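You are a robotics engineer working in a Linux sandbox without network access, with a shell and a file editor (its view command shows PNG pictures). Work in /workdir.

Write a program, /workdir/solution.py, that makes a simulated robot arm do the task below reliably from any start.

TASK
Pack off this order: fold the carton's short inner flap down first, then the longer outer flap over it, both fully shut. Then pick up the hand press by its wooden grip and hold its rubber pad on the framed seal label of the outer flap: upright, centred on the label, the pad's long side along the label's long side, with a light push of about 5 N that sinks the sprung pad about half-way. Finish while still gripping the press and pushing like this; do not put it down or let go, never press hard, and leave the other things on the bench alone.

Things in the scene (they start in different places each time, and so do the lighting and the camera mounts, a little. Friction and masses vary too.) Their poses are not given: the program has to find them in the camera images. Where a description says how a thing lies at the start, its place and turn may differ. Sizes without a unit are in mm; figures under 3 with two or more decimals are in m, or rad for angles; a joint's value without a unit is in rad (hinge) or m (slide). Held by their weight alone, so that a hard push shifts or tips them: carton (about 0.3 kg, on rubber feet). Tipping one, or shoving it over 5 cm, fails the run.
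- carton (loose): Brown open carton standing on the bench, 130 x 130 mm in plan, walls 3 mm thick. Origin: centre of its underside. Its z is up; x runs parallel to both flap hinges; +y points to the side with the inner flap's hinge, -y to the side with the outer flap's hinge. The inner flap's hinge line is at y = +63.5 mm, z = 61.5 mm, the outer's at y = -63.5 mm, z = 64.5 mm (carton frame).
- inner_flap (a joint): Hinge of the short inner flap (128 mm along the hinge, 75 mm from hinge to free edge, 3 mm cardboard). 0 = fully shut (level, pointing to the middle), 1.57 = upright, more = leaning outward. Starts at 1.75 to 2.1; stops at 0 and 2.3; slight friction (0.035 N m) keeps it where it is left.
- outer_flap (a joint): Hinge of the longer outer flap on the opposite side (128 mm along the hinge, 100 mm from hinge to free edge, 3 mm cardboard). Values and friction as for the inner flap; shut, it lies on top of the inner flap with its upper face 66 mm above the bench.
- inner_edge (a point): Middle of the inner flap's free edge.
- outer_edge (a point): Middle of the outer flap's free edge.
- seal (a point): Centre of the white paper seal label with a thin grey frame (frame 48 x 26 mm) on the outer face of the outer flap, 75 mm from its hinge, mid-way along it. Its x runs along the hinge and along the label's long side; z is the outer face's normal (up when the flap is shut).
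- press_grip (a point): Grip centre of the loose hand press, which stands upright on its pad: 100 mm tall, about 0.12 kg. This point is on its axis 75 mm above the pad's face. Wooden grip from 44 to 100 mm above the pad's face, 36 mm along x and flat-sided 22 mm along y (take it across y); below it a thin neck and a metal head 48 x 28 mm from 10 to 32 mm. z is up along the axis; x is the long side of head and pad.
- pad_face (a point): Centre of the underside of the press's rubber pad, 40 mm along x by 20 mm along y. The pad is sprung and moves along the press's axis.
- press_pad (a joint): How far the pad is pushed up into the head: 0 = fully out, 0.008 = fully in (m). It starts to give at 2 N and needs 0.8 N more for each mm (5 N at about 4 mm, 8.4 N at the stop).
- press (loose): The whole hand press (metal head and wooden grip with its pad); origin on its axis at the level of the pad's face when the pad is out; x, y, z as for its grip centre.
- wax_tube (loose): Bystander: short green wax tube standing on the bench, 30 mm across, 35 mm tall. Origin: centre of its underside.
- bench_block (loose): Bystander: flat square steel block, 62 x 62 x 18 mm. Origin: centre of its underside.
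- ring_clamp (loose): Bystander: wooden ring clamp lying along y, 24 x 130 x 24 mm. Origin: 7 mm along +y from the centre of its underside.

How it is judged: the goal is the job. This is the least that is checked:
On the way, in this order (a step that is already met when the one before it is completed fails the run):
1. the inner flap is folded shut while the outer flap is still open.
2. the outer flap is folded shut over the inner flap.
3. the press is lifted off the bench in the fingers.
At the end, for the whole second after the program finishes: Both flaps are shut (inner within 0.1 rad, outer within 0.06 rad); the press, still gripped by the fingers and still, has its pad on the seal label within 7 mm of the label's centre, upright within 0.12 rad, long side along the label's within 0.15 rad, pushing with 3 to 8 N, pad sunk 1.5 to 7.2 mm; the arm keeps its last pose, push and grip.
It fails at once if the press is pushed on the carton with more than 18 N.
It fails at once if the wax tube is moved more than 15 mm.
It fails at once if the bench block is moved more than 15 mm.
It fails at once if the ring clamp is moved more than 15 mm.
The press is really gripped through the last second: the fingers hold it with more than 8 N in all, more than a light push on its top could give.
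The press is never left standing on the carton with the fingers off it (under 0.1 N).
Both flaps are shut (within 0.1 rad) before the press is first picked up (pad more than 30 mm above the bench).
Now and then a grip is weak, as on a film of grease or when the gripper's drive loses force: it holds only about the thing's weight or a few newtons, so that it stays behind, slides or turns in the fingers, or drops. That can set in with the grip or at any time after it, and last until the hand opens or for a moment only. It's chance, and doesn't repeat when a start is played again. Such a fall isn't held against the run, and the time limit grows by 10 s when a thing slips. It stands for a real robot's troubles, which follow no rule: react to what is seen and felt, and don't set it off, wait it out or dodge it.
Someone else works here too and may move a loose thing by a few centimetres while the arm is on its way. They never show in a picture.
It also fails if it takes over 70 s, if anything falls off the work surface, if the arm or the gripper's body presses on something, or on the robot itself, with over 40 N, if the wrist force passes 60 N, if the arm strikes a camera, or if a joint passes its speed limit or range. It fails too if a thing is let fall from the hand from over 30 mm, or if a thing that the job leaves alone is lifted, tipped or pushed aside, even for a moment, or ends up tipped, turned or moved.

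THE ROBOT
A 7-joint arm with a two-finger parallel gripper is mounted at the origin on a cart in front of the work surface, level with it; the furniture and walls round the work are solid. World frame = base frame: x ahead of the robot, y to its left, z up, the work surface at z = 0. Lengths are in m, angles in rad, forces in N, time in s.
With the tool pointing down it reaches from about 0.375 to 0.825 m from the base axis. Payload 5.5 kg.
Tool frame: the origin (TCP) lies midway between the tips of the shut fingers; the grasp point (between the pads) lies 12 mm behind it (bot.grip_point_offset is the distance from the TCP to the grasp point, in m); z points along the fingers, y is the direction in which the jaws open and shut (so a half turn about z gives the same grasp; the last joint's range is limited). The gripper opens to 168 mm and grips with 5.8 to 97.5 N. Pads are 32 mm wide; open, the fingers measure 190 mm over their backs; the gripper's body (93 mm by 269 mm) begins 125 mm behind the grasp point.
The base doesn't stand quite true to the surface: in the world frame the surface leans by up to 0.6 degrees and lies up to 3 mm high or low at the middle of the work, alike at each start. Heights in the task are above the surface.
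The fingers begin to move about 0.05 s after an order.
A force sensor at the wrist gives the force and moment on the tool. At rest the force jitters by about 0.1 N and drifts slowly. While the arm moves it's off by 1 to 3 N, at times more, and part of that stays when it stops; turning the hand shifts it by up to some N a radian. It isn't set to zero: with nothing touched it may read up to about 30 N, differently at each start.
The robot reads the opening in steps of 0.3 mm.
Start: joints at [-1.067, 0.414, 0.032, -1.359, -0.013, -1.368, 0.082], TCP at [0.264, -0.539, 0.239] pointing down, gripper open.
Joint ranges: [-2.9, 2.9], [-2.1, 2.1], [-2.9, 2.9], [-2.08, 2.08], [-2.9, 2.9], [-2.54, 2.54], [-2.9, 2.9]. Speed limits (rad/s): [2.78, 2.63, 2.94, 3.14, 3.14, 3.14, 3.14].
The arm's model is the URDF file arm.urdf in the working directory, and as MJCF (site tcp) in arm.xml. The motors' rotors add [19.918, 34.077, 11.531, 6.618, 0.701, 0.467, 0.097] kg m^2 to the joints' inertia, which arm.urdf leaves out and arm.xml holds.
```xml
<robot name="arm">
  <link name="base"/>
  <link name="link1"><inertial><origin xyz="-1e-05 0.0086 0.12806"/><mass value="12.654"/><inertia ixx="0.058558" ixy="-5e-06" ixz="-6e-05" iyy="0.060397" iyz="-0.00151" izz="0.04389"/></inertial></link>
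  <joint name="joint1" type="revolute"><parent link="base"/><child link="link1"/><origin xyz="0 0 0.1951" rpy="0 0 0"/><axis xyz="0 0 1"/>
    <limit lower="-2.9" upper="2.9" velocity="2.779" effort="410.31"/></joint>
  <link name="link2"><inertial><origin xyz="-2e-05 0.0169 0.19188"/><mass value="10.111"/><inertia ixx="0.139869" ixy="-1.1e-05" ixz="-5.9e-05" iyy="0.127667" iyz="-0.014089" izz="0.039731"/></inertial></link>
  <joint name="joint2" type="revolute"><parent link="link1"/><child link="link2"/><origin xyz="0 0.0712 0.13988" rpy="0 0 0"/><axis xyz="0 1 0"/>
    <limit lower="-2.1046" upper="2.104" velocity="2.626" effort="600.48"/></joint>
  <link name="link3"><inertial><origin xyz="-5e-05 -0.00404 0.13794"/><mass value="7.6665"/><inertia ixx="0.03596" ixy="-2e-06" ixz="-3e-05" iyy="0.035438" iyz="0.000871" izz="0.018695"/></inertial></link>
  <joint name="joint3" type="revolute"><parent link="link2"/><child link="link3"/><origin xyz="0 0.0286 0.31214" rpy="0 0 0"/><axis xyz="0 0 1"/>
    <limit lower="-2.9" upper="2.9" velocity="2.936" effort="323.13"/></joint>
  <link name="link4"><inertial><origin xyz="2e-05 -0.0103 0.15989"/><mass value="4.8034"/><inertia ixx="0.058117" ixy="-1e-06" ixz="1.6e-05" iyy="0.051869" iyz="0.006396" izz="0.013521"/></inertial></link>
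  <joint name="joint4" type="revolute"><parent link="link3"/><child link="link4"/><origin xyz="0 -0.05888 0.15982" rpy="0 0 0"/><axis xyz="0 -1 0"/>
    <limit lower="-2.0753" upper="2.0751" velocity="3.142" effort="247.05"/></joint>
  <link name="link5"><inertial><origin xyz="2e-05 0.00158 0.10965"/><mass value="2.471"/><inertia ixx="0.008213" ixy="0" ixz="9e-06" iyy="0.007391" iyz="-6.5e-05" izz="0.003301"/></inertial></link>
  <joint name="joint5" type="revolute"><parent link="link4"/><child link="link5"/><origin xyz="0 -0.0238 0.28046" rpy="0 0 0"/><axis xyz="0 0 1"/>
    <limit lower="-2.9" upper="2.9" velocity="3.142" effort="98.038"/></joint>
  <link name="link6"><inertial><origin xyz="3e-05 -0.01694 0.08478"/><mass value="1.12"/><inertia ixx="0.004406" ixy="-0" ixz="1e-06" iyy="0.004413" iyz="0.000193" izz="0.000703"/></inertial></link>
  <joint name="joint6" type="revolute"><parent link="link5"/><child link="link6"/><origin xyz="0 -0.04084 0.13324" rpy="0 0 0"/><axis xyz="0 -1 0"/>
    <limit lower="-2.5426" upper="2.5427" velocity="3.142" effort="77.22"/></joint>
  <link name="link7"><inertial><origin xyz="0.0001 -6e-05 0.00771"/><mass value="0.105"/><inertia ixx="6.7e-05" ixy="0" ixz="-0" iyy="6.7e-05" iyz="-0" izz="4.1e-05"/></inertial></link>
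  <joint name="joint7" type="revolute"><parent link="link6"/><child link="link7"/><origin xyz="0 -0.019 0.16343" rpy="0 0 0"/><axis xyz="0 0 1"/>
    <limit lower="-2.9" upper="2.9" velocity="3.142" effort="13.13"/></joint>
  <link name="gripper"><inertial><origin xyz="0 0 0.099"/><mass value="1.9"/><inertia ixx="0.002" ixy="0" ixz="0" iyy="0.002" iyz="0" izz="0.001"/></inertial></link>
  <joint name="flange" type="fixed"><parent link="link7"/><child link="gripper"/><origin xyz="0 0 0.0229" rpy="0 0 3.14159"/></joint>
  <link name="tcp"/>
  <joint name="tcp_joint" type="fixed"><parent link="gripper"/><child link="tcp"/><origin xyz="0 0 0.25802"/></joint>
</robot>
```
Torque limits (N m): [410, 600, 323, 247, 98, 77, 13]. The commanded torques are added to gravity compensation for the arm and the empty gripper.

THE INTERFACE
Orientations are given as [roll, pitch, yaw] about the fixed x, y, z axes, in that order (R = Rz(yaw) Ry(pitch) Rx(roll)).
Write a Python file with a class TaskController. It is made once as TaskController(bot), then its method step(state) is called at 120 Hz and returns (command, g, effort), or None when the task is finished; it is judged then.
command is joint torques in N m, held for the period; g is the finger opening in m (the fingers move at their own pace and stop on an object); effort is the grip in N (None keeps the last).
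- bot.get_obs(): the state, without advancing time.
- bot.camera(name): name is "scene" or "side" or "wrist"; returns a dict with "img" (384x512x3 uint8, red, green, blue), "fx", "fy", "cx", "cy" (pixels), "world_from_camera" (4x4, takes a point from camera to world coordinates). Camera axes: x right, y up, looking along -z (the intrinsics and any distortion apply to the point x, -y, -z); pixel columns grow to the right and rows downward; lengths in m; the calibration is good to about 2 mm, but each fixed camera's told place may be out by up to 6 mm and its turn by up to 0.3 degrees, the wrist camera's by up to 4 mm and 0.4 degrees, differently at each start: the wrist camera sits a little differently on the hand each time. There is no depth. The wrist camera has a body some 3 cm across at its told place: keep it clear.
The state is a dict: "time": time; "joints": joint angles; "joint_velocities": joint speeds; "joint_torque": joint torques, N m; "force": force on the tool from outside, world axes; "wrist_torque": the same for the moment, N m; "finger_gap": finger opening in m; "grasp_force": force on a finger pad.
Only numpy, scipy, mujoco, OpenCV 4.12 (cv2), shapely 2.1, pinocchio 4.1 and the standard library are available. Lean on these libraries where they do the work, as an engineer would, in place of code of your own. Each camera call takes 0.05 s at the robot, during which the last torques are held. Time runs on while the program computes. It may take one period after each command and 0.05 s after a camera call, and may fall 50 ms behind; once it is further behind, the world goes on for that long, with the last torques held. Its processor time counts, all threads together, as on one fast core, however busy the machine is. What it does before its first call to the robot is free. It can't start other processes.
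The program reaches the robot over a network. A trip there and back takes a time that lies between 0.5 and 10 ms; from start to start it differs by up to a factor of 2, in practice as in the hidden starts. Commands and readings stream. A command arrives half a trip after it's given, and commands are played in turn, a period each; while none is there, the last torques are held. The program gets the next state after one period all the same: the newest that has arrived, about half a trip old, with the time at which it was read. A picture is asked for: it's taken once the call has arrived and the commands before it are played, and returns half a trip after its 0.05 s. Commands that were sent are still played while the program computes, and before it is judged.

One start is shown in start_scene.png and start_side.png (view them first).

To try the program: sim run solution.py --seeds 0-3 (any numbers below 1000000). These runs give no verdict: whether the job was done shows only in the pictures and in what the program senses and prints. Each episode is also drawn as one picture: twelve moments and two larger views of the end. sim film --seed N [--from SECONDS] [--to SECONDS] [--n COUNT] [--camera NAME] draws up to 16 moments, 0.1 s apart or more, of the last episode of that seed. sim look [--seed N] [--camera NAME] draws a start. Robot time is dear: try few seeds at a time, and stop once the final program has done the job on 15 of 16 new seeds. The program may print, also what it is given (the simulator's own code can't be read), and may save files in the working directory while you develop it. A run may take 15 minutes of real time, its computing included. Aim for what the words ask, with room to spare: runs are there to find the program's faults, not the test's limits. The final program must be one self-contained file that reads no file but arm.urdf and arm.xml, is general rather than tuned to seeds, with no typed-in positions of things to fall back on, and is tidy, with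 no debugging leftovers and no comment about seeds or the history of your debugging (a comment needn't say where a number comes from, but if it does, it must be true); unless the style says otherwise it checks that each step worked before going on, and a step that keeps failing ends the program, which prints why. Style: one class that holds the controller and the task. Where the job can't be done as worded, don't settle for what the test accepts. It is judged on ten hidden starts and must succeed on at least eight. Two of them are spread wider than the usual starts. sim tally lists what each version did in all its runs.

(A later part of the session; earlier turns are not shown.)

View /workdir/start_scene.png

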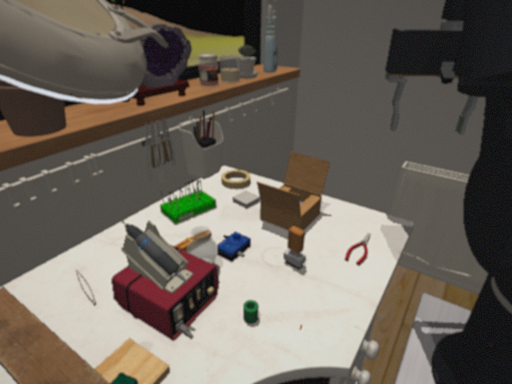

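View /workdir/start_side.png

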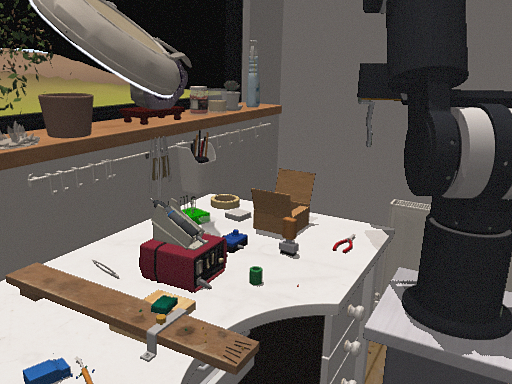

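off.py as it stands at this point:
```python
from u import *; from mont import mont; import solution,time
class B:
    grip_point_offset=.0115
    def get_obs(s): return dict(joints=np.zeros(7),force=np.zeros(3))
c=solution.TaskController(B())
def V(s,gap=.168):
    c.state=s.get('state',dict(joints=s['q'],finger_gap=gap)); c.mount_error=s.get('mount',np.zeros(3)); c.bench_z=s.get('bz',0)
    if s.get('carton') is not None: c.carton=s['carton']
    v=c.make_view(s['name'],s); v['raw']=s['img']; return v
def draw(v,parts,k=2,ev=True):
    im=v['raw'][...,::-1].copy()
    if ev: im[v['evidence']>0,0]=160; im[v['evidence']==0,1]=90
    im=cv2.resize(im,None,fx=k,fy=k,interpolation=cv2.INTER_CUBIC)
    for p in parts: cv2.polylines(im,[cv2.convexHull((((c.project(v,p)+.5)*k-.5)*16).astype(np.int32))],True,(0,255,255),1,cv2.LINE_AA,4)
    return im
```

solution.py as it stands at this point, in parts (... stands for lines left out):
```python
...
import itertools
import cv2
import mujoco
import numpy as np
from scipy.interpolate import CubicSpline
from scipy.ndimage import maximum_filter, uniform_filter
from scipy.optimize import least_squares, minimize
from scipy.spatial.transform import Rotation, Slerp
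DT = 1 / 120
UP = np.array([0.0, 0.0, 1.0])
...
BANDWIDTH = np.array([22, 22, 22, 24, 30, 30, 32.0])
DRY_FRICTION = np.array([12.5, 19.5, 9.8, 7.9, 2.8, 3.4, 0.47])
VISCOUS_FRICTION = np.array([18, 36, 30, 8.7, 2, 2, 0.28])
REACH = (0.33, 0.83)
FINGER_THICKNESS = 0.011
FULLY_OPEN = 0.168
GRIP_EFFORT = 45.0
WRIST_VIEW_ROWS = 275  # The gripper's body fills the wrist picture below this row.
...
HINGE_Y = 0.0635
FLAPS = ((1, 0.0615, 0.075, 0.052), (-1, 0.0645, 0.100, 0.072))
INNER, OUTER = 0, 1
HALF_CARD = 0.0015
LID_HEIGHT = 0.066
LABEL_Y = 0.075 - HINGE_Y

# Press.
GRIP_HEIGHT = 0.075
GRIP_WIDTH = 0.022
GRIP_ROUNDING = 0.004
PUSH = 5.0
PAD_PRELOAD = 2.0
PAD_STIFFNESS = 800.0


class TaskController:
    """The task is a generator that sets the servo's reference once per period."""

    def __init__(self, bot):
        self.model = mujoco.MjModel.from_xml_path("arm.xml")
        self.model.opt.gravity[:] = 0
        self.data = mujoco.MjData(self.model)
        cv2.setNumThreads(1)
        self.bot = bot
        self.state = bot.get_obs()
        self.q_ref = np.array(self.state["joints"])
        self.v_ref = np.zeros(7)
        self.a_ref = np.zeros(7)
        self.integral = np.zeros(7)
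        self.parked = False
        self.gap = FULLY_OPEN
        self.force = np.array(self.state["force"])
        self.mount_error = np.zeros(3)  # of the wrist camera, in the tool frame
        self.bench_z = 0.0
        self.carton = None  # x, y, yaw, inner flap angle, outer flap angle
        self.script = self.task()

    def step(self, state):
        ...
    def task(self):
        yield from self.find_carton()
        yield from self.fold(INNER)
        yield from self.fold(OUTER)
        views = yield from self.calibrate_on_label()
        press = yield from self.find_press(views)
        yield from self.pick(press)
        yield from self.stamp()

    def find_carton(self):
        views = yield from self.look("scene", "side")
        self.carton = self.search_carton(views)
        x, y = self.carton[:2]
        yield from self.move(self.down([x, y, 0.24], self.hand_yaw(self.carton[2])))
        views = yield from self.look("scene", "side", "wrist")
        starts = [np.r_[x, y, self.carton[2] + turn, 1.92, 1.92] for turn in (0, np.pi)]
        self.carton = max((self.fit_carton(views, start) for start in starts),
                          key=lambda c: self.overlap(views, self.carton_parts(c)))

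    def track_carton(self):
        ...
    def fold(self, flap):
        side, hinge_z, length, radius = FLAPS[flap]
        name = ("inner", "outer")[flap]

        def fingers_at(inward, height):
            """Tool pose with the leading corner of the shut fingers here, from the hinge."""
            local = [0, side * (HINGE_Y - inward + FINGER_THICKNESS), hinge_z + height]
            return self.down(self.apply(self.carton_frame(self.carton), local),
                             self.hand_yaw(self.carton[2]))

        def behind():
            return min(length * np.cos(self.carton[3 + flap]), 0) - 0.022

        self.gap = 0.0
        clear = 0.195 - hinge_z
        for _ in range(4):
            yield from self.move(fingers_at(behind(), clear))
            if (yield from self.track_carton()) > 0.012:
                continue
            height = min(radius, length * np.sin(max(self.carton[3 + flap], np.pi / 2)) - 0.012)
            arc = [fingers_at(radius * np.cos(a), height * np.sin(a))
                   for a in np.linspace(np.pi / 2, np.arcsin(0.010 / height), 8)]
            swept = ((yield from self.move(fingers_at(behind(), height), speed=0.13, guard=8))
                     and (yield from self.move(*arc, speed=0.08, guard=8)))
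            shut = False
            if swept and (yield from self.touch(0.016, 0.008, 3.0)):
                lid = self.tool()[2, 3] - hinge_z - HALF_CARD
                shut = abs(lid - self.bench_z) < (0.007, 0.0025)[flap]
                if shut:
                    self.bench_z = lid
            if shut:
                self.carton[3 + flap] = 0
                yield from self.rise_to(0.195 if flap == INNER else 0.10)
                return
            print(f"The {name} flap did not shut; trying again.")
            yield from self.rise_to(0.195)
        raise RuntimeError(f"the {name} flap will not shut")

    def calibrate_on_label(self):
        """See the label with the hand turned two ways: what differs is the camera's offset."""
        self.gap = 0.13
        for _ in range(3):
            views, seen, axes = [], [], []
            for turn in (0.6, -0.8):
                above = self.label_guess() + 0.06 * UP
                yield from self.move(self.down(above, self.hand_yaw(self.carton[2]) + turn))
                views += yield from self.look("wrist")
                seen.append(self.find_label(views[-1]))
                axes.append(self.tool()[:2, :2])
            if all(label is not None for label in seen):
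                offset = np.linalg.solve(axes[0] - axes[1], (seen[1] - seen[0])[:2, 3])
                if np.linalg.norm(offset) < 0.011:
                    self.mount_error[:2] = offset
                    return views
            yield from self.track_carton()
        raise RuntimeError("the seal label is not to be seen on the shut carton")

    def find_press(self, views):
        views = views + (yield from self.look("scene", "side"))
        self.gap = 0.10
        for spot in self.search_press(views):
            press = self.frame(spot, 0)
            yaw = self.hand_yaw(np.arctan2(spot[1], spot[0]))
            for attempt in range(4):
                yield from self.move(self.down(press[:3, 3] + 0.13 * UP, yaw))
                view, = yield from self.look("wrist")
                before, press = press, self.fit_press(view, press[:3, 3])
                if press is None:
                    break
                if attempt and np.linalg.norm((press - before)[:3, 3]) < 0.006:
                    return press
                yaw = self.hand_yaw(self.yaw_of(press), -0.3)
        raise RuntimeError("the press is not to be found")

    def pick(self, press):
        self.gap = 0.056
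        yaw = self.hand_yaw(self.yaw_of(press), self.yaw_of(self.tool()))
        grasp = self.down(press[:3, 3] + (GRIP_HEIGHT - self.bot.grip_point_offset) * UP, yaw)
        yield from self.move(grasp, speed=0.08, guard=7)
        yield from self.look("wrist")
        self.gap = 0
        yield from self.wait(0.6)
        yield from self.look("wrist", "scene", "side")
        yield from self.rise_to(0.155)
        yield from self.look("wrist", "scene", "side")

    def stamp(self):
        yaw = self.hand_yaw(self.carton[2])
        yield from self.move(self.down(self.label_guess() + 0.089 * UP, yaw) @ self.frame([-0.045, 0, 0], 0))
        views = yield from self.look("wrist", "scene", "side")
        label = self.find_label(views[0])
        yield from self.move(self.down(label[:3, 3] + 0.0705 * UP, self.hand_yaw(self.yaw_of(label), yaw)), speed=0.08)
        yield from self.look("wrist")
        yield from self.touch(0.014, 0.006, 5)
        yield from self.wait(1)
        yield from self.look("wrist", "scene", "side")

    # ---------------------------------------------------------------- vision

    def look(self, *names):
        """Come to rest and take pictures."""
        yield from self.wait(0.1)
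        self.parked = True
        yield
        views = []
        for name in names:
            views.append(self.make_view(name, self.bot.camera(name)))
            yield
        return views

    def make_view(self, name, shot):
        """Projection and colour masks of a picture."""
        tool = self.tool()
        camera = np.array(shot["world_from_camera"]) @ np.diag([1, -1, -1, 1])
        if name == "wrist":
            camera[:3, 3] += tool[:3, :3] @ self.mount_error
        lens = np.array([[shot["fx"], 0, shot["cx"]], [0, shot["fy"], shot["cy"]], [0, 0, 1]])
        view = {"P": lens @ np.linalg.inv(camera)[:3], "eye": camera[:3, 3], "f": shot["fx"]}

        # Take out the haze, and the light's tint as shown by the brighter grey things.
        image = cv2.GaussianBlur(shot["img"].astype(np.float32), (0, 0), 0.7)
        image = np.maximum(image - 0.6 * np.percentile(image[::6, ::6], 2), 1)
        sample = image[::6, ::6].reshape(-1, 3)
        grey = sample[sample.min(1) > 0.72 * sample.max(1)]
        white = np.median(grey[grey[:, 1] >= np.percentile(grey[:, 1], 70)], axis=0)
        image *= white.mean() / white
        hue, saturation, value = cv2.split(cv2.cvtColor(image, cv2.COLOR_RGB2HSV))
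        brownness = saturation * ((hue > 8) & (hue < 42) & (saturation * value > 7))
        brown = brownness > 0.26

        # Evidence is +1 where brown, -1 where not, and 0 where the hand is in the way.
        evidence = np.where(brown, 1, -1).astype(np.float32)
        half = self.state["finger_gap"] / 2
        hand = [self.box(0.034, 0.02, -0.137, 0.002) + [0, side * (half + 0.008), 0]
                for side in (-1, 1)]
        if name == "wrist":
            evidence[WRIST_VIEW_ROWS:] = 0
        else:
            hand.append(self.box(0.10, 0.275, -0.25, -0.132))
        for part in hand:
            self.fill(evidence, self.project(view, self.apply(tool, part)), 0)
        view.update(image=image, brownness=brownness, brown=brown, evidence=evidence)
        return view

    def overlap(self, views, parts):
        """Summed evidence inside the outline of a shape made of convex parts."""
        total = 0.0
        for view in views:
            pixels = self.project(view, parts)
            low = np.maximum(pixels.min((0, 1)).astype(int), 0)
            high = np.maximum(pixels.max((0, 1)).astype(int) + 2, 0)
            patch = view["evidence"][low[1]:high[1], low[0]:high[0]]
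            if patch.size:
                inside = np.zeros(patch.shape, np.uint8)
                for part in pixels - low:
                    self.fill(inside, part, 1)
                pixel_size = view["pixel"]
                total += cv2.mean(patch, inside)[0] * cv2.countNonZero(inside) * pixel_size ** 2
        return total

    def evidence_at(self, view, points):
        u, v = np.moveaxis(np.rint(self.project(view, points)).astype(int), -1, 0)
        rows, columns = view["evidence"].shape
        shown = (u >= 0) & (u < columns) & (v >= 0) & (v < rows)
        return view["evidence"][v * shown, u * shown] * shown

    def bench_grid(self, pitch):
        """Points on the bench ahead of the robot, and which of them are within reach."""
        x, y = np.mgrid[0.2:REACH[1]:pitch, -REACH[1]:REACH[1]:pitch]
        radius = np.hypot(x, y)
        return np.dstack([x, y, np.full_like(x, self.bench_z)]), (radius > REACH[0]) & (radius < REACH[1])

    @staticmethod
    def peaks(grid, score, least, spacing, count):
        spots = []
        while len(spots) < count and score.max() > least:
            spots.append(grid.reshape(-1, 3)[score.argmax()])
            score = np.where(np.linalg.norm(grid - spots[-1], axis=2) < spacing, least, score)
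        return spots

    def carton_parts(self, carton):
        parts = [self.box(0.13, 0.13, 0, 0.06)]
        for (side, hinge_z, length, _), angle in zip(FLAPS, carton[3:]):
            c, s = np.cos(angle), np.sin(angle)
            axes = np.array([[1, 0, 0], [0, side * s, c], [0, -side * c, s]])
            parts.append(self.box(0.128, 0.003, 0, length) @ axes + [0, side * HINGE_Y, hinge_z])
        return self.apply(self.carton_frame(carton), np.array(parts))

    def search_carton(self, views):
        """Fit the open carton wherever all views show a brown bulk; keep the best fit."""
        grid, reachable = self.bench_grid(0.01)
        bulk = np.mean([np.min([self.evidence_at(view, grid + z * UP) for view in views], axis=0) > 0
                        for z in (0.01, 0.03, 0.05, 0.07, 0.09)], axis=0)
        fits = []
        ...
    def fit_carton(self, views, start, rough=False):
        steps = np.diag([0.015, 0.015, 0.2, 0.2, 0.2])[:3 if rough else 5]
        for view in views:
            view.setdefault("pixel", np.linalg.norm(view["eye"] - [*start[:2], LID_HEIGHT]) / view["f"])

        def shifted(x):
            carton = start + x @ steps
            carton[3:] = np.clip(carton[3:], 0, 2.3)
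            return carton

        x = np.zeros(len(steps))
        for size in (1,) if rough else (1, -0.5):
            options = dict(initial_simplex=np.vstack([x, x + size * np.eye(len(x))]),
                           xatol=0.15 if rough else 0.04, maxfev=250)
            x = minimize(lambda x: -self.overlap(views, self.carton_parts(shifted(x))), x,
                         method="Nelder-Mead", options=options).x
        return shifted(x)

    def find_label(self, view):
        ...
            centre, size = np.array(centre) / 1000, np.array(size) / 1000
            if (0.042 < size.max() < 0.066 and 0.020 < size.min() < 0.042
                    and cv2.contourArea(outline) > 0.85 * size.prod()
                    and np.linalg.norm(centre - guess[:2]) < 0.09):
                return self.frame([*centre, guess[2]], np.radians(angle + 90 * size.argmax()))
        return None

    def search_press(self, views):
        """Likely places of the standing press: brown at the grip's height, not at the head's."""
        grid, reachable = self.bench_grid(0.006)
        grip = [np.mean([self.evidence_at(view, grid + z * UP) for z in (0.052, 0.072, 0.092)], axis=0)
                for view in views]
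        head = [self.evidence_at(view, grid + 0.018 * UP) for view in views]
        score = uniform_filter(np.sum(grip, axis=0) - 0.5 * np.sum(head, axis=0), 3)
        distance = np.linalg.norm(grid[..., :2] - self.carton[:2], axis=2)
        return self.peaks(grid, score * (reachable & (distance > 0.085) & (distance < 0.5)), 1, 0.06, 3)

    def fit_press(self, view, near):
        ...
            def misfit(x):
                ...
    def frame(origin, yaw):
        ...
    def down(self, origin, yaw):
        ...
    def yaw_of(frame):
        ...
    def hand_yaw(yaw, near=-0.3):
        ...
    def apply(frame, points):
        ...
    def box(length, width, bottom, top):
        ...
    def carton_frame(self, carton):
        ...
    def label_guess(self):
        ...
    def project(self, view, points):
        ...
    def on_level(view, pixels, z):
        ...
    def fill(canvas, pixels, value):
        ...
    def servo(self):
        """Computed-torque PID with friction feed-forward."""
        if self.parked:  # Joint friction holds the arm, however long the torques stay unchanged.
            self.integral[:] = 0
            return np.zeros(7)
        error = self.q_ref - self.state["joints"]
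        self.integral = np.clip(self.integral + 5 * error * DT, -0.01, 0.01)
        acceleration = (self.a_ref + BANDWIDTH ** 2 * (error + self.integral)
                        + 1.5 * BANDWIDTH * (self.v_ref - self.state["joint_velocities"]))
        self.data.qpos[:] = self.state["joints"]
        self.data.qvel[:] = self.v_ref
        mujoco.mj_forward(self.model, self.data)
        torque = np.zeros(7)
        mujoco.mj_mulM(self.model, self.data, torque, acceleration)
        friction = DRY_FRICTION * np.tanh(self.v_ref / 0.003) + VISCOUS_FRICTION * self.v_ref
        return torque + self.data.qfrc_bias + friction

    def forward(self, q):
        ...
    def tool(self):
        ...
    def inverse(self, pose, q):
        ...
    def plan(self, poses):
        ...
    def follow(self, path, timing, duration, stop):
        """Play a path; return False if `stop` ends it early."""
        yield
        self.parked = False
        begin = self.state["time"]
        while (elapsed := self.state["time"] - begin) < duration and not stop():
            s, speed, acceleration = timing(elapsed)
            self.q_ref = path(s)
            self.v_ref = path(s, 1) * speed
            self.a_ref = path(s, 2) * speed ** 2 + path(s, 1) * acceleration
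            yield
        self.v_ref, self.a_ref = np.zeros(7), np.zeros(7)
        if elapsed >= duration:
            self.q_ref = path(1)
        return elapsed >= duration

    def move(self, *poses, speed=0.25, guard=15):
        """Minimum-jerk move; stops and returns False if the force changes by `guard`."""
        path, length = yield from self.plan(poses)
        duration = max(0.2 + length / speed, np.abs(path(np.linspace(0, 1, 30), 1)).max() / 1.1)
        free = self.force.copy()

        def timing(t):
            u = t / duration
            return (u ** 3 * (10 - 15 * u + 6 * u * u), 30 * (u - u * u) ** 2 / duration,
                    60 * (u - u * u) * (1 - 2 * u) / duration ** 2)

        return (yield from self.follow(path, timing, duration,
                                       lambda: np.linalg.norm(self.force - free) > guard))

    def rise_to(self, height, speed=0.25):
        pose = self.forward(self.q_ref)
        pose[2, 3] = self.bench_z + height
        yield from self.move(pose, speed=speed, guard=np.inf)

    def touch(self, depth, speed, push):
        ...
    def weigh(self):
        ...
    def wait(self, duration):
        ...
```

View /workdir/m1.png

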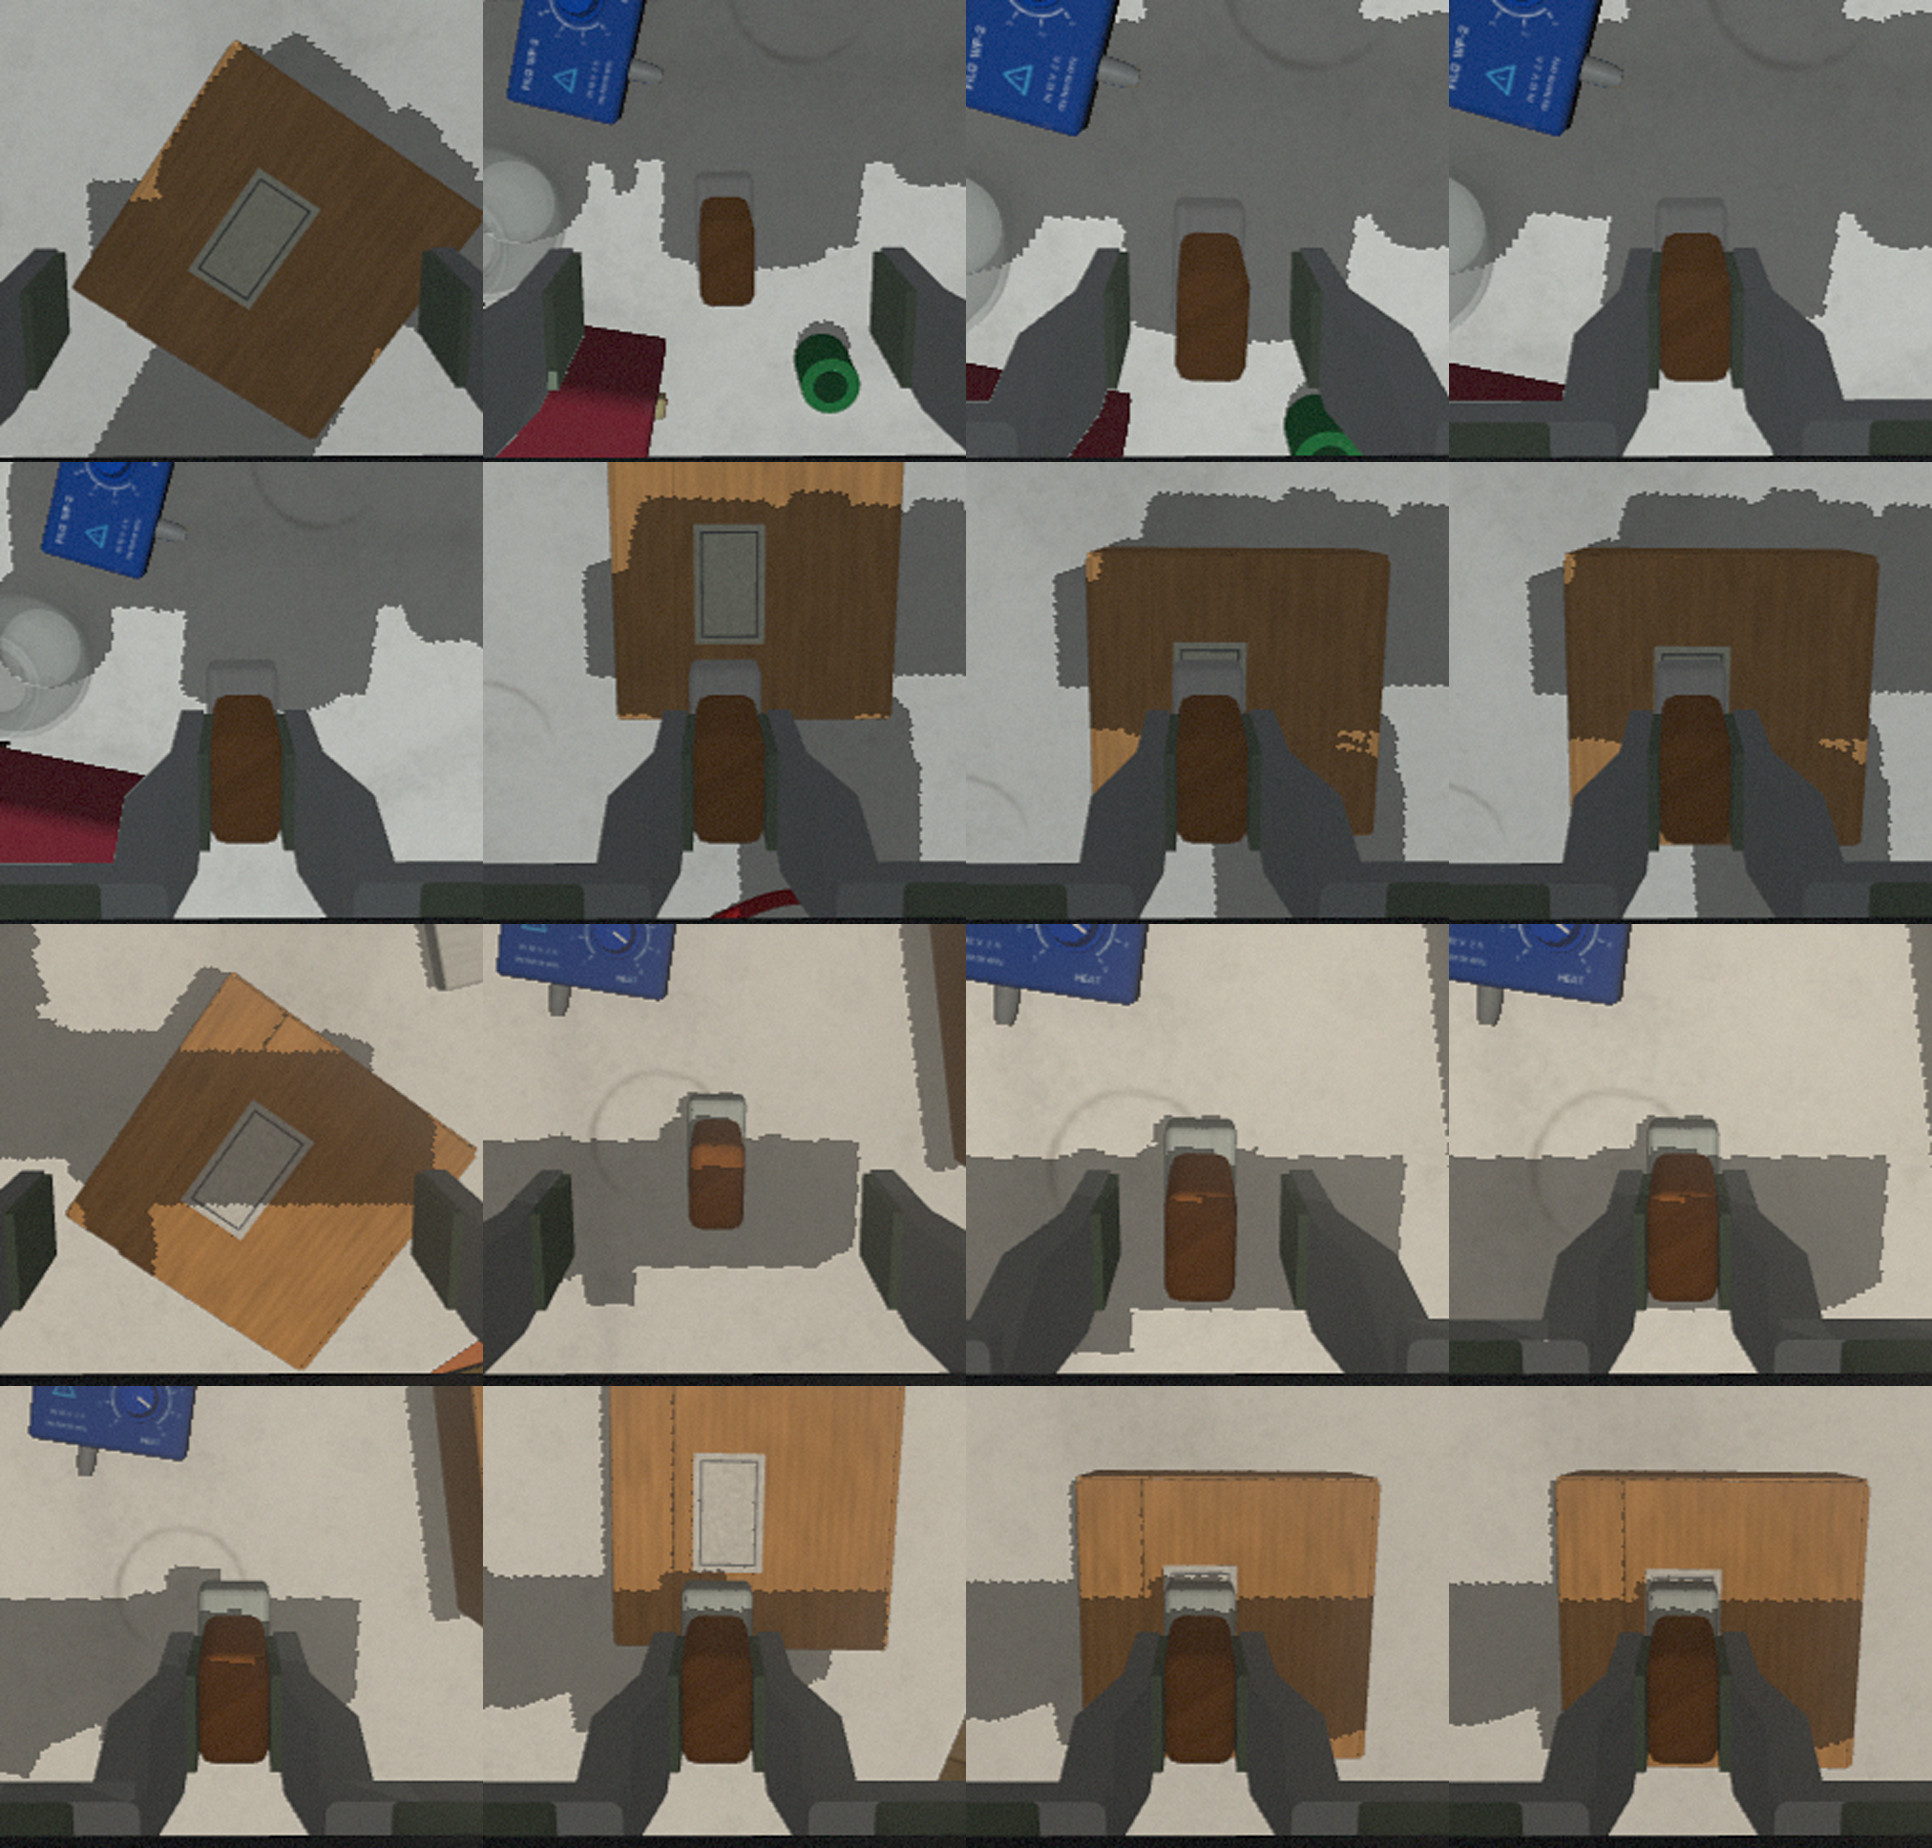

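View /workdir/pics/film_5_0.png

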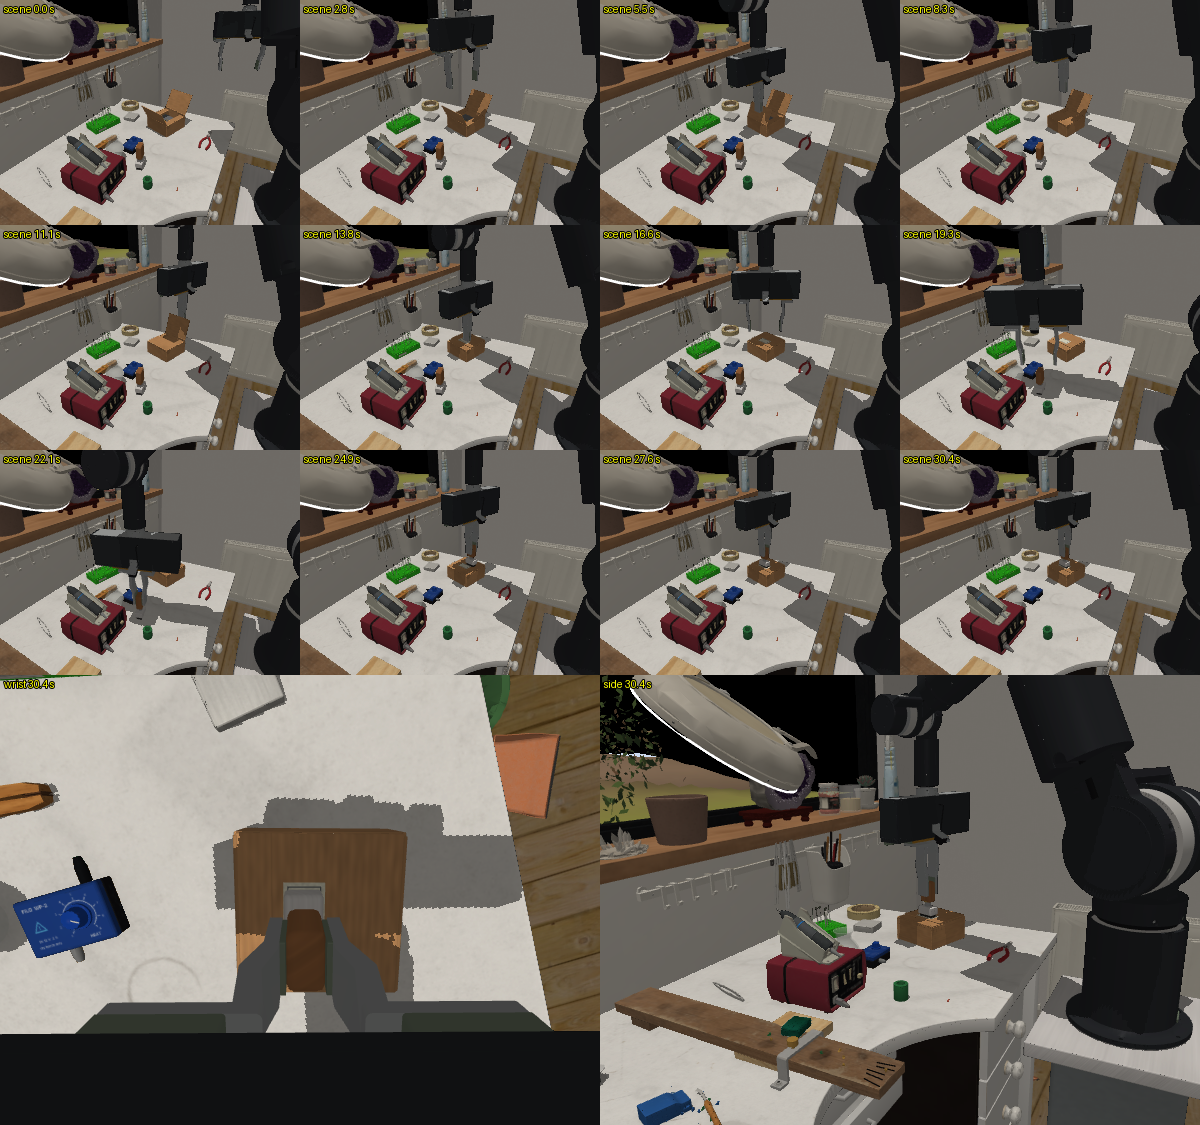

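```bash
cd /workdir; python3 -c "
from off import *
import solution as S
for f in ('data/r95482.pkl','data/r57064.pkl'):
  log,sh=pickle.load(open(f,'rb'))
  w=[s for s in sh if s['name']=='wrist']
  for r in (.004,.005,.006):
   S.GRIP_ROUNDING=r
   for s in w[-7:-5]:
    v=V(s);c.fit_press(v,fk(s['q'])[:3,3]);print(r,c.dbg.x,c.dbg.fun.round(1))
  for s in w[-3:]:
    v=V(s);print(c.fit_carton([v],c.carton,True))
  for s in (w[3],w[4],w[-3]):
    v=V(s);cs,t=cv2.findContours(v['brown'].astype(np.uint8), cv2.RETR_CCOMP,cv2.CHAIN_APPROX_NONE)
    print([cv2.minAreaRect((c.on_level(v,k[:,0],.066)[:,:2]*1e3).astype('f')) for i,k in enumerate(cs) if t[0,i,3]>=0 and len(k)>100])
  im=cv2.GaussianBlur(v['image'],(0,0),1.5);red=(im[...,0]-im[...,1])/(im[...,0]+im[...,1]);print(np.percentile(red[215:260,248:266],[2,50,98]),np.percentile(red[100:190,285:320],[2,50,98]))
"
python3 - <<'E'
s=open('solution.py').read()
a=s.index("    def find_press(self, views):"); b=s.index("    # ---------------------------------------------------------------- vision")
s=s[:a]+'''    def find_press(self, views):
        """Hover over the press with the hand turned to suit it, and return its frame."""
        self.gap = 0.10
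        views = views + (yield from self.look("scene", "side"))
        for spot in self.search_press(views):
            yaw = self.hand_yaw(np.arctan2(spot[1], spot[0]))
            for _ in range(4):
                yield from self.travel(self.down(spot + HOVER * UP, yaw))
                view, = yield from self.look("wrist")
                press = self.fit_press(view, spot)
                if press is None:
                    break
                if (np.linalg.norm(press[:3, 3] - spot) < 0.01
                        and abs(self.hand_yaw(self.yaw_of(press), yaw) - yaw) < 0.15):
                    return press
                spot, yaw = press[:3, 3], self.hand_yaw(self.yaw_of(press))
        raise RuntimeError("the press is not to be found")

    def pick(self, press):
        """Grip the standing press and lift it; return whether it came along."""
        self.gap = 0.056
        hover = self.forward(self.q_ref)
        yaw = self.hand_yaw(self.yaw_of(press), self.yaw_of(hover))
        grasp = self.down(press[:3, 3] + self.hold_height * UP, yaw)
        seen = None
        if (yield from self.move(grasp, speed=0.06, guard=5)):
            view, = yield from self.look("wrist")
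            seen = self.fit_press(view, press[:3, 3])
        if seen is None or np.linalg.norm((seen - press)[:3, 3]) > 0.004:
            print("The press is not between the fingers.")
            yield from self.rise_to(hover[2, 3] - self.bench_z)
            return False
        yield from self.set_fingers(0)
        view, = yield from self.look("wrist")
        self.grip_rows = self.find_grip_rows(view)
        yield from self.rise_to(grasp[2, 3] - self.bench_z + 0.012, speed=0.03)
        if not (yield from self.check_hold()):
            return False
        yield from self.rise_to(CARRY_HEIGHT, speed=0.08)
        return (yield from self.check_hold())

    def gripping(self):
        return self.state["finger_gap"] > 0.7 * GRIP_WIDTH

    def check_hold(self, view=None):
        """Whether the press is gripped firmly and sits in the fingers as it was taken."""
        if view is None:
            view, = yield from self.look("wrist")
        shift = np.abs(self.find_grip_rows(view) - self.grip_rows).max()
        firm = (abs(self.state["finger_gap"] - GRIP_WIDTH) < 0.002
                and self.state["grasp_force"] > GRIP_EFFORT / 2)
        if not (firm and shift < 1.8):
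            print("The press has slipped or the grip is weak.")
            return False
        return True

    def aim(self):
        """Carry the press to just short of the label; return the label's frame, or None on a slip."""
        for _ in range(3):
            above = self.down([*self.label_guess()[:2], self.bench_z + CARRY_HEIGHT],
                              self.hand_yaw(self.carton[2]))
            yield from self.move(above @ self.frame([-0.05, 0, 0], 0), speed=0.15, carrying=True)
            view, = yield from self.look("wrist")
            label = self.find_label(view)
            if not self.gripping():
                return None
            if label is None:
                yield from self.track_carton()
            elif self.adopt_label(label) < 0.012:
                return label if (yield from self.check_hold(view)) else None
        raise RuntimeError("the seal label is not to be seen")

    def stamp(self):
        """Hold the pad on the label; return False if the press has to be gripped anew."""
        for _ in range(3):
            label = yield from self.aim()
            if label is None:
                return False
            contact = label[:3, 3] + self.hold_height * UP
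            yaw = self.hand_yaw(self.yaw_of(label), self.yaw_of(self.tool()))
            yield from self.move(self.down(contact + 0.012 * UP, yaw), self.down(contact + 0.005 * UP, yaw),
                                 speed=0.07, guard=6, carrying=True)
            view, = yield from self.look("wrist")
            if not (yield from self.check_hold(view)):
                return False
            if self.carton_stayed(view):
                free = yield from self.weigh()
                if not (yield from self.push(free)):
                    print("The push does not build up as it should.")
                    return False
                view, = yield from self.look("wrist")
                push = (yield from self.weigh()) - free
                if not (yield from self.check_hold(view)) or abs(push - PUSH) > 1:
                    return False
                if self.carton_stayed(view):
                    print(f"Holding the press on the label with {push:.1f} N, "
                          f"the pad sunk about {1000 * (contact[2] - self.tool()[2, 3]):.1f} mm.")
                    return True
            print("The carton has moved; aiming again.")
            yield from self.rise_to(CARRY_HEIGHT, speed=0.06)
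        raise RuntimeError("the carton keeps moving")

    def push(self, free):
        """Sink the pad until the upward force is PUSH above `free`; return whether it stays so."""
        if not (yield from self.touch(0.0125, 0.008, PUSH - 0.3)):
            return False
        for _ in range(3):
            yield from self.wait(0.15)
            lacking = PUSH + free - (yield from self.weigh())
            if abs(lacking) < 0.5:
                self.load = PUSH - PRESS_WEIGHT
                return True
            depth = np.clip(lacking / PAD_STIFFNESS, -0.002, 0.002)
            yield from self.move(self.frame(-depth * UP, 0) @ self.forward(self.q_ref), speed=0.008, guard=4)
        return False

    def put_down(self, place):
        """Stand the press on the bench, if it is still in the fingers, and let go of it."""
        if self.gripping():
            above = self.down(place[:3, 3] + (self.hold_height + 0.04) * UP, self.hand_yaw(self.yaw_of(place)))
            if np.linalg.norm((self.tool() - above)[:2, 3]) > 0.01:
                yield from self.rise_to(CARRY_HEIGHT + 0.01, speed=0.06)
                level = above.copy()
                level[2, 3] = self.bench_z + CARRY_HEIGHT
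                yield from self.move(level, speed=0.15, carrying=True)
                yield from self.move(above, speed=0.08, guard=5, carrying=True)
        if self.gripping():
            yield from self.touch(self.tool()[2, 3] - place[2, 3] - self.hold_height + 0.01, 0.022, 2.2)
        yield from self.set_fingers(0.056)
        yield from self.rise_to(CARRY_HEIGHT)

'''+s[b:]
s=s.replace('''        press = yield from self.find_press(views)
        yield from self.pick(press)
        yield from self.stamp()
''','''        for _ in range(5):
            press = yield from self.find_press(views)
            if (yield from self.pick(press)) and (yield from self.stamp()):
                return
            if self.gap == 0:
                yield from self.put_down(press)
            views = yield from self.look("wrist")
        raise RuntimeError("the press keeps slipping")
''')
s=s.replace("yield from self.move(self.down([x, y, 0.24]","yield from self.travel(self.down([x, y, 0.24]").replace("yield from self.move(fingers_at(behind(), clear))","yield from self.travel(fingers_at(behind(), clear))").replace("yield from self.move(self.down(above, self","yield from self.travel(self.down(above, self")
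s=s.replace('''    def search_press(self''','''    def adopt_label(self, label):
        """Place the carton by its label; return how far that moves it."""
        moved = np.linalg.norm(label[:3, 3] - self.label_guess())
        self.carton[2] = self.hand_yaw(self.yaw_of(label), self.carton[2])
        self.carton[:2] += (label[:3, 3] - self.label_guess())[:2]
        return moved

    def carton_stayed(self, view):
        change = self.fit_carton([view], self.carton) - self.carton
        return np.linalg.norm(change[:3] * [1, 1, 0.06]) < 0.005

    def find_grip_rows(self, view):
        """Rows of the wrist picture at which the held grip begins and ends."""
        u, v = self.project(view, self.apply(self.tool(), [0, 0, -0.025])).astype(int)
        strip = view["brownness"][:, u - 6:u + 7]
        cover = (strip > max(0.2, 0.45 * np.median(strip[v - 8:v + 8]))).mean(1)
        cover[[3, -4]] = 0
        gaps = np.flatnonzero(cover < 0.5)
        first, last = gaps[gaps <= v].max(), gaps[gaps >= v].min()
        return np.array([first + 3 - cover[first - 2:first + 3].sum(), last - 2 + cover[last - 2:last + 3].sum()])

    def search_press(self''')
s=s.replace("[:3 if rough else 5]","[:3 if rough or not start[3:].any() else 5]")
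s=s.replace("speed=0.25, guard=15):","speed=0.25, guard=15, carrying=False):").replace('''        return (yield from self.follow(path, timing, duration,
                                       lambda: np.linalg.norm(self.force - free) > guard))
''','''        def stop():
            return np.linalg.norm(self.force - free) > guard or (carrying and not self.gripping())

        return (yield from self.follow(path, timing, duration, stop))

    def travel(self, pose):
        """Move through what should be free air."""
        if not (yield from self.move(pose)):
            raise RuntimeError("the hand has run into something")

    def set_fingers(self, gap):
        """Open or shut the fingers and wait until they have stopped."""
        self.gap = gap
        before = np.inf
        while abs(self.state["finger_gap"] - before) > 0.0005:
            before = self.state["finger_gap"]
            yield from self.wait(0.15)
''')
s=s.replace('''        if self.parked:  # Joint friction holds the arm, however long the torques stay unchanged.
            self.integral[:] = 0
            return np.zeros(7)
''','''        self.data.qpos[:] = self.state["joints"]
        self.data.qvel[:] = self.v_ref
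        mujoco.mj_forward(self.model, self.data)
        if self.parked:  # Joint friction holds the arm, however long the torques stay unchanged.
            self.integral[:] = 0
            jacobian = np.zeros((3, 7))
            mujoco.mj_jacSite(self.model, self.data, jacobian, None, 0)
            return -self.load * jacobian[2]
''').replace('''        self.data.qpos[:] = self.state["joints"]
        self.data.qvel[:] = self.v_ref
        mujoco.mj_forward(self.model, self.data)
        torque =''','''        torque =''')
s=s.replace("        self.parked = False\n        begin","        self.parked, self.load = False, 0.0\n        begin")
s=s.replace("        self.gap = FULLY_OPEN\n","        self.load = 0.0  # downward force that the parked arm exerts\n        self.gap = FULLY_OPEN\n        self.hold_height = GRIP_HEIGHT - bot.grip_point_offset  # of the TCP above the pad\n        self.grip_rows = None\n")
s=s.replace("PAD_PRELOAD = 2.0\n","PRESS_WEIGHT = 1.2\nHOVER = 0.128\nCARRY_HEIGHT = 0.155\n")
open('solution.py','w').write(s)
E
python3 -c "
from off import *
for f in ('data/r95482.pkl','data/r57064.pkl'):
  log,sh=pickle.load(open(f,'rb'))
  w=[s for s in sh if s['name']=='wrist']
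  for s in w[-5:]: print(c.find_grip_rows(V(s)))
  c.adopt_label(c.find_label(V(w[-3])));k=c.carton.copy()
  for s in w[-3:]: print(c.fit_carton([V(s)],k)-k)
"
```

```text
0.004 [0.4869 0.0378 1.8166] [-0.5  0.5  0.6  0.5  0.3  0.1  0.2  0.3  0.6  0.7  0.3  0.1 -0.2 -0.1  0.2  0.6  0.4  0.2  0.2  0.5  0.9  1.   0.2 -0.6]
0.004 [ 0.4865  0.0376 -1.3438] [-0.3  0.5  0.8  0.6  0.4  0.4 -0.2  0.6  0.9  1.   0.7  0.5  0.1 -0.2  0.3  0.7  0.5  0.7  0.   0.9  1.2  1.3  0.8 -0. ]
0.005 [ 0.4869  0.038  -1.3204] [-0.6  0.1  0.  -0.1 -0.3 -0.4 -0.  -0.1  0.   0.1 -0.3 -0.2 -0.2 -0.3 -0.2 -0.  -0.2 -0.3 -0.2 -0.1  0.2  0.3 -0.4 -1. ]
0.005 [ 0.4864  0.0378 -1.3328] [-0.7  0.1  0.2 -0.2 -0.1 -0.   0.4  0.2  0.   0.1  0.2 -0.1 -0.1 -0.4 -0.3 -0.2 -0.   0.1  0.4  0.2  0.3  0.3 -0.  -0.3]
0.006 [ 0.4868  0.0379 -1.3379] [ 0.2 -0.2 -0.2 -0.2 -0.2 -0.2  0.5 -0.1 -0.2  0.1  0.1  0.1  0.3 -0.2 -0.6 -0.7 -0.4  0.   0.5  0.2  0.1 -0.1 -0.2 -0.2]
0.006 [0.4864 0.0379 1.7989] [-0.6 -0.2 -0.2 -0.5 -0.6 -0.5  0.1 -0.3 -0.4 -0.2 -0.1 -0.3 -0.2 -0.7 -0.6 -0.4 -0.4 -0.4  0.  -0.3 -0.2 -0.4 -0.2 -0.3]
[ 0.5161 -0.2498  5.9648  0.      0.    ]
[ 0.5158 -0.25    5.9652  0.      0.    ]
[ 0.5167 -0.2498  5.9705  0.      0.    ]
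[((516.5849609375, -239.708984375), (33.44871139526367, 55.43519592285156), 71.8913345336914)]
[((519.3106079101562, -235.62583923339844), (33.287498474121094, 55.24004364013672), 71.90918731689453)]
[((520.3001098632812, -238.7483673095703), (32.933387756347656, 55.319820404052734), 72.23612976074219)]
[0.2265 0.2359 0.2448] [0.1609 0.1665 0.1734]
0.004 [ 0.478  -0.1094  0.1217] [-0.6  0.1  0.4  0.4  0.3  0.3 -0.1  0.4  0.6  0.8  0.5  0.  -0.1 -0.1  0.4  0.5  0.5  0.2 -0.1  0.3  0.8  1.1  0.8  0.1]
0.004 [ 0.4784 -0.1094  0.114 ] [-0.3  0.1  0.5  0.9  0.4  0.3  0.5  0.5  0.4  0.5  0.5  0.2 -0.3 -0.   0.6  0.6  0.9  0.5  0.1  0.7  0.9  0.8  0.5 -0.1]
0.005 [ 0.4778 -0.1094  0.1417] [-0.7  0.1  0.  -0.1 -0.2 -0.2 -0.2  0.  -0.   0.1 -0.2 -0.6  0.1 -0.2  0.1 -0.  -0.2 -0.5 -0.3 -0.2  0.1  0.3  0.  -0.4]
0.005 [ 0.4782 -0.1095  0.1072] [-0.1 -0.1  0.2  0.1  0.  -0.   0.3  0.1  0.1  0.3  0.2  0.1  0.3 -0.1  0.2  0.2 -0.1 -0.2 -0.5  0.3  0.5  0.7  0.4 -0.1]
0.006 [ 0.4779 -0.1094  0.1048] [-0.4 -0.5 -0.5 -0.4 -0.2 -0.   0.5 -0.2 -0.3 -0.5 -0.1 -0.3 -0.2 -0.2 -0.2 -0.1 -0.3 -0.5 -0.5  0.   0.  -0.  -0.1  0. ]
0.006 [ 0.478  -0.1096  0.1111] [-0.2 -0.4 -0.4 -0.7 -0.4 -0.1 -0.   0.  -0.4 -0.7 -0.3 -0.3  0.2 -0.1 -0.2 -0.7 -0.7 -0.6 -0.1 -0.1 -0.4 -0.2  0.1 -0. ]
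[ 0.5598 -0.2797  0.2949  0.      0.    ]
[ 0.5596 -0.2795  0.3079  0.      0.    ]
[ 0.5596 -0.2795  0.3079  0.      0.    ]
[((552.8663940429688, -268.1519470214844), (55.55805969238281, 33.465484619140625), 17.09182357788086)]
[((556.759033203125, -263.0828857421875), (55.094688415527344, 33.30413818359375), 16.90407943725586)]
[((557.8189697265625, -268.118408203125), (55.425559997558594, 33.815696716308594), 17.545196533203125)]
[0.1992 0.2351 0.2483] [0.1445 0.1535 0.1565]
[201. 271.]
[201. 271.]
[201. 271.]
[201.     271.1538]
[201. 272.]
[-0.0007 -0.0006 -0.0075  0.      0.    ]
[-0.0011 -0.0005  0.0003  0.      0.    ]
[-0.0004 -0.0008 -0.0038  0.      0.    ]
[200. 270.]
[200. 269.]
[199.6923 269.    ]
[199.6154 269.    ]
[199.8462 271.    ]
[-0.0008 -0.0006 -0.0075  0.      0.    ]
[-0.0011 -0.0003 -0.0086  0.      0.    ]
[-0.0011 -0.0004 -0.0034  0.      0.    ]
```

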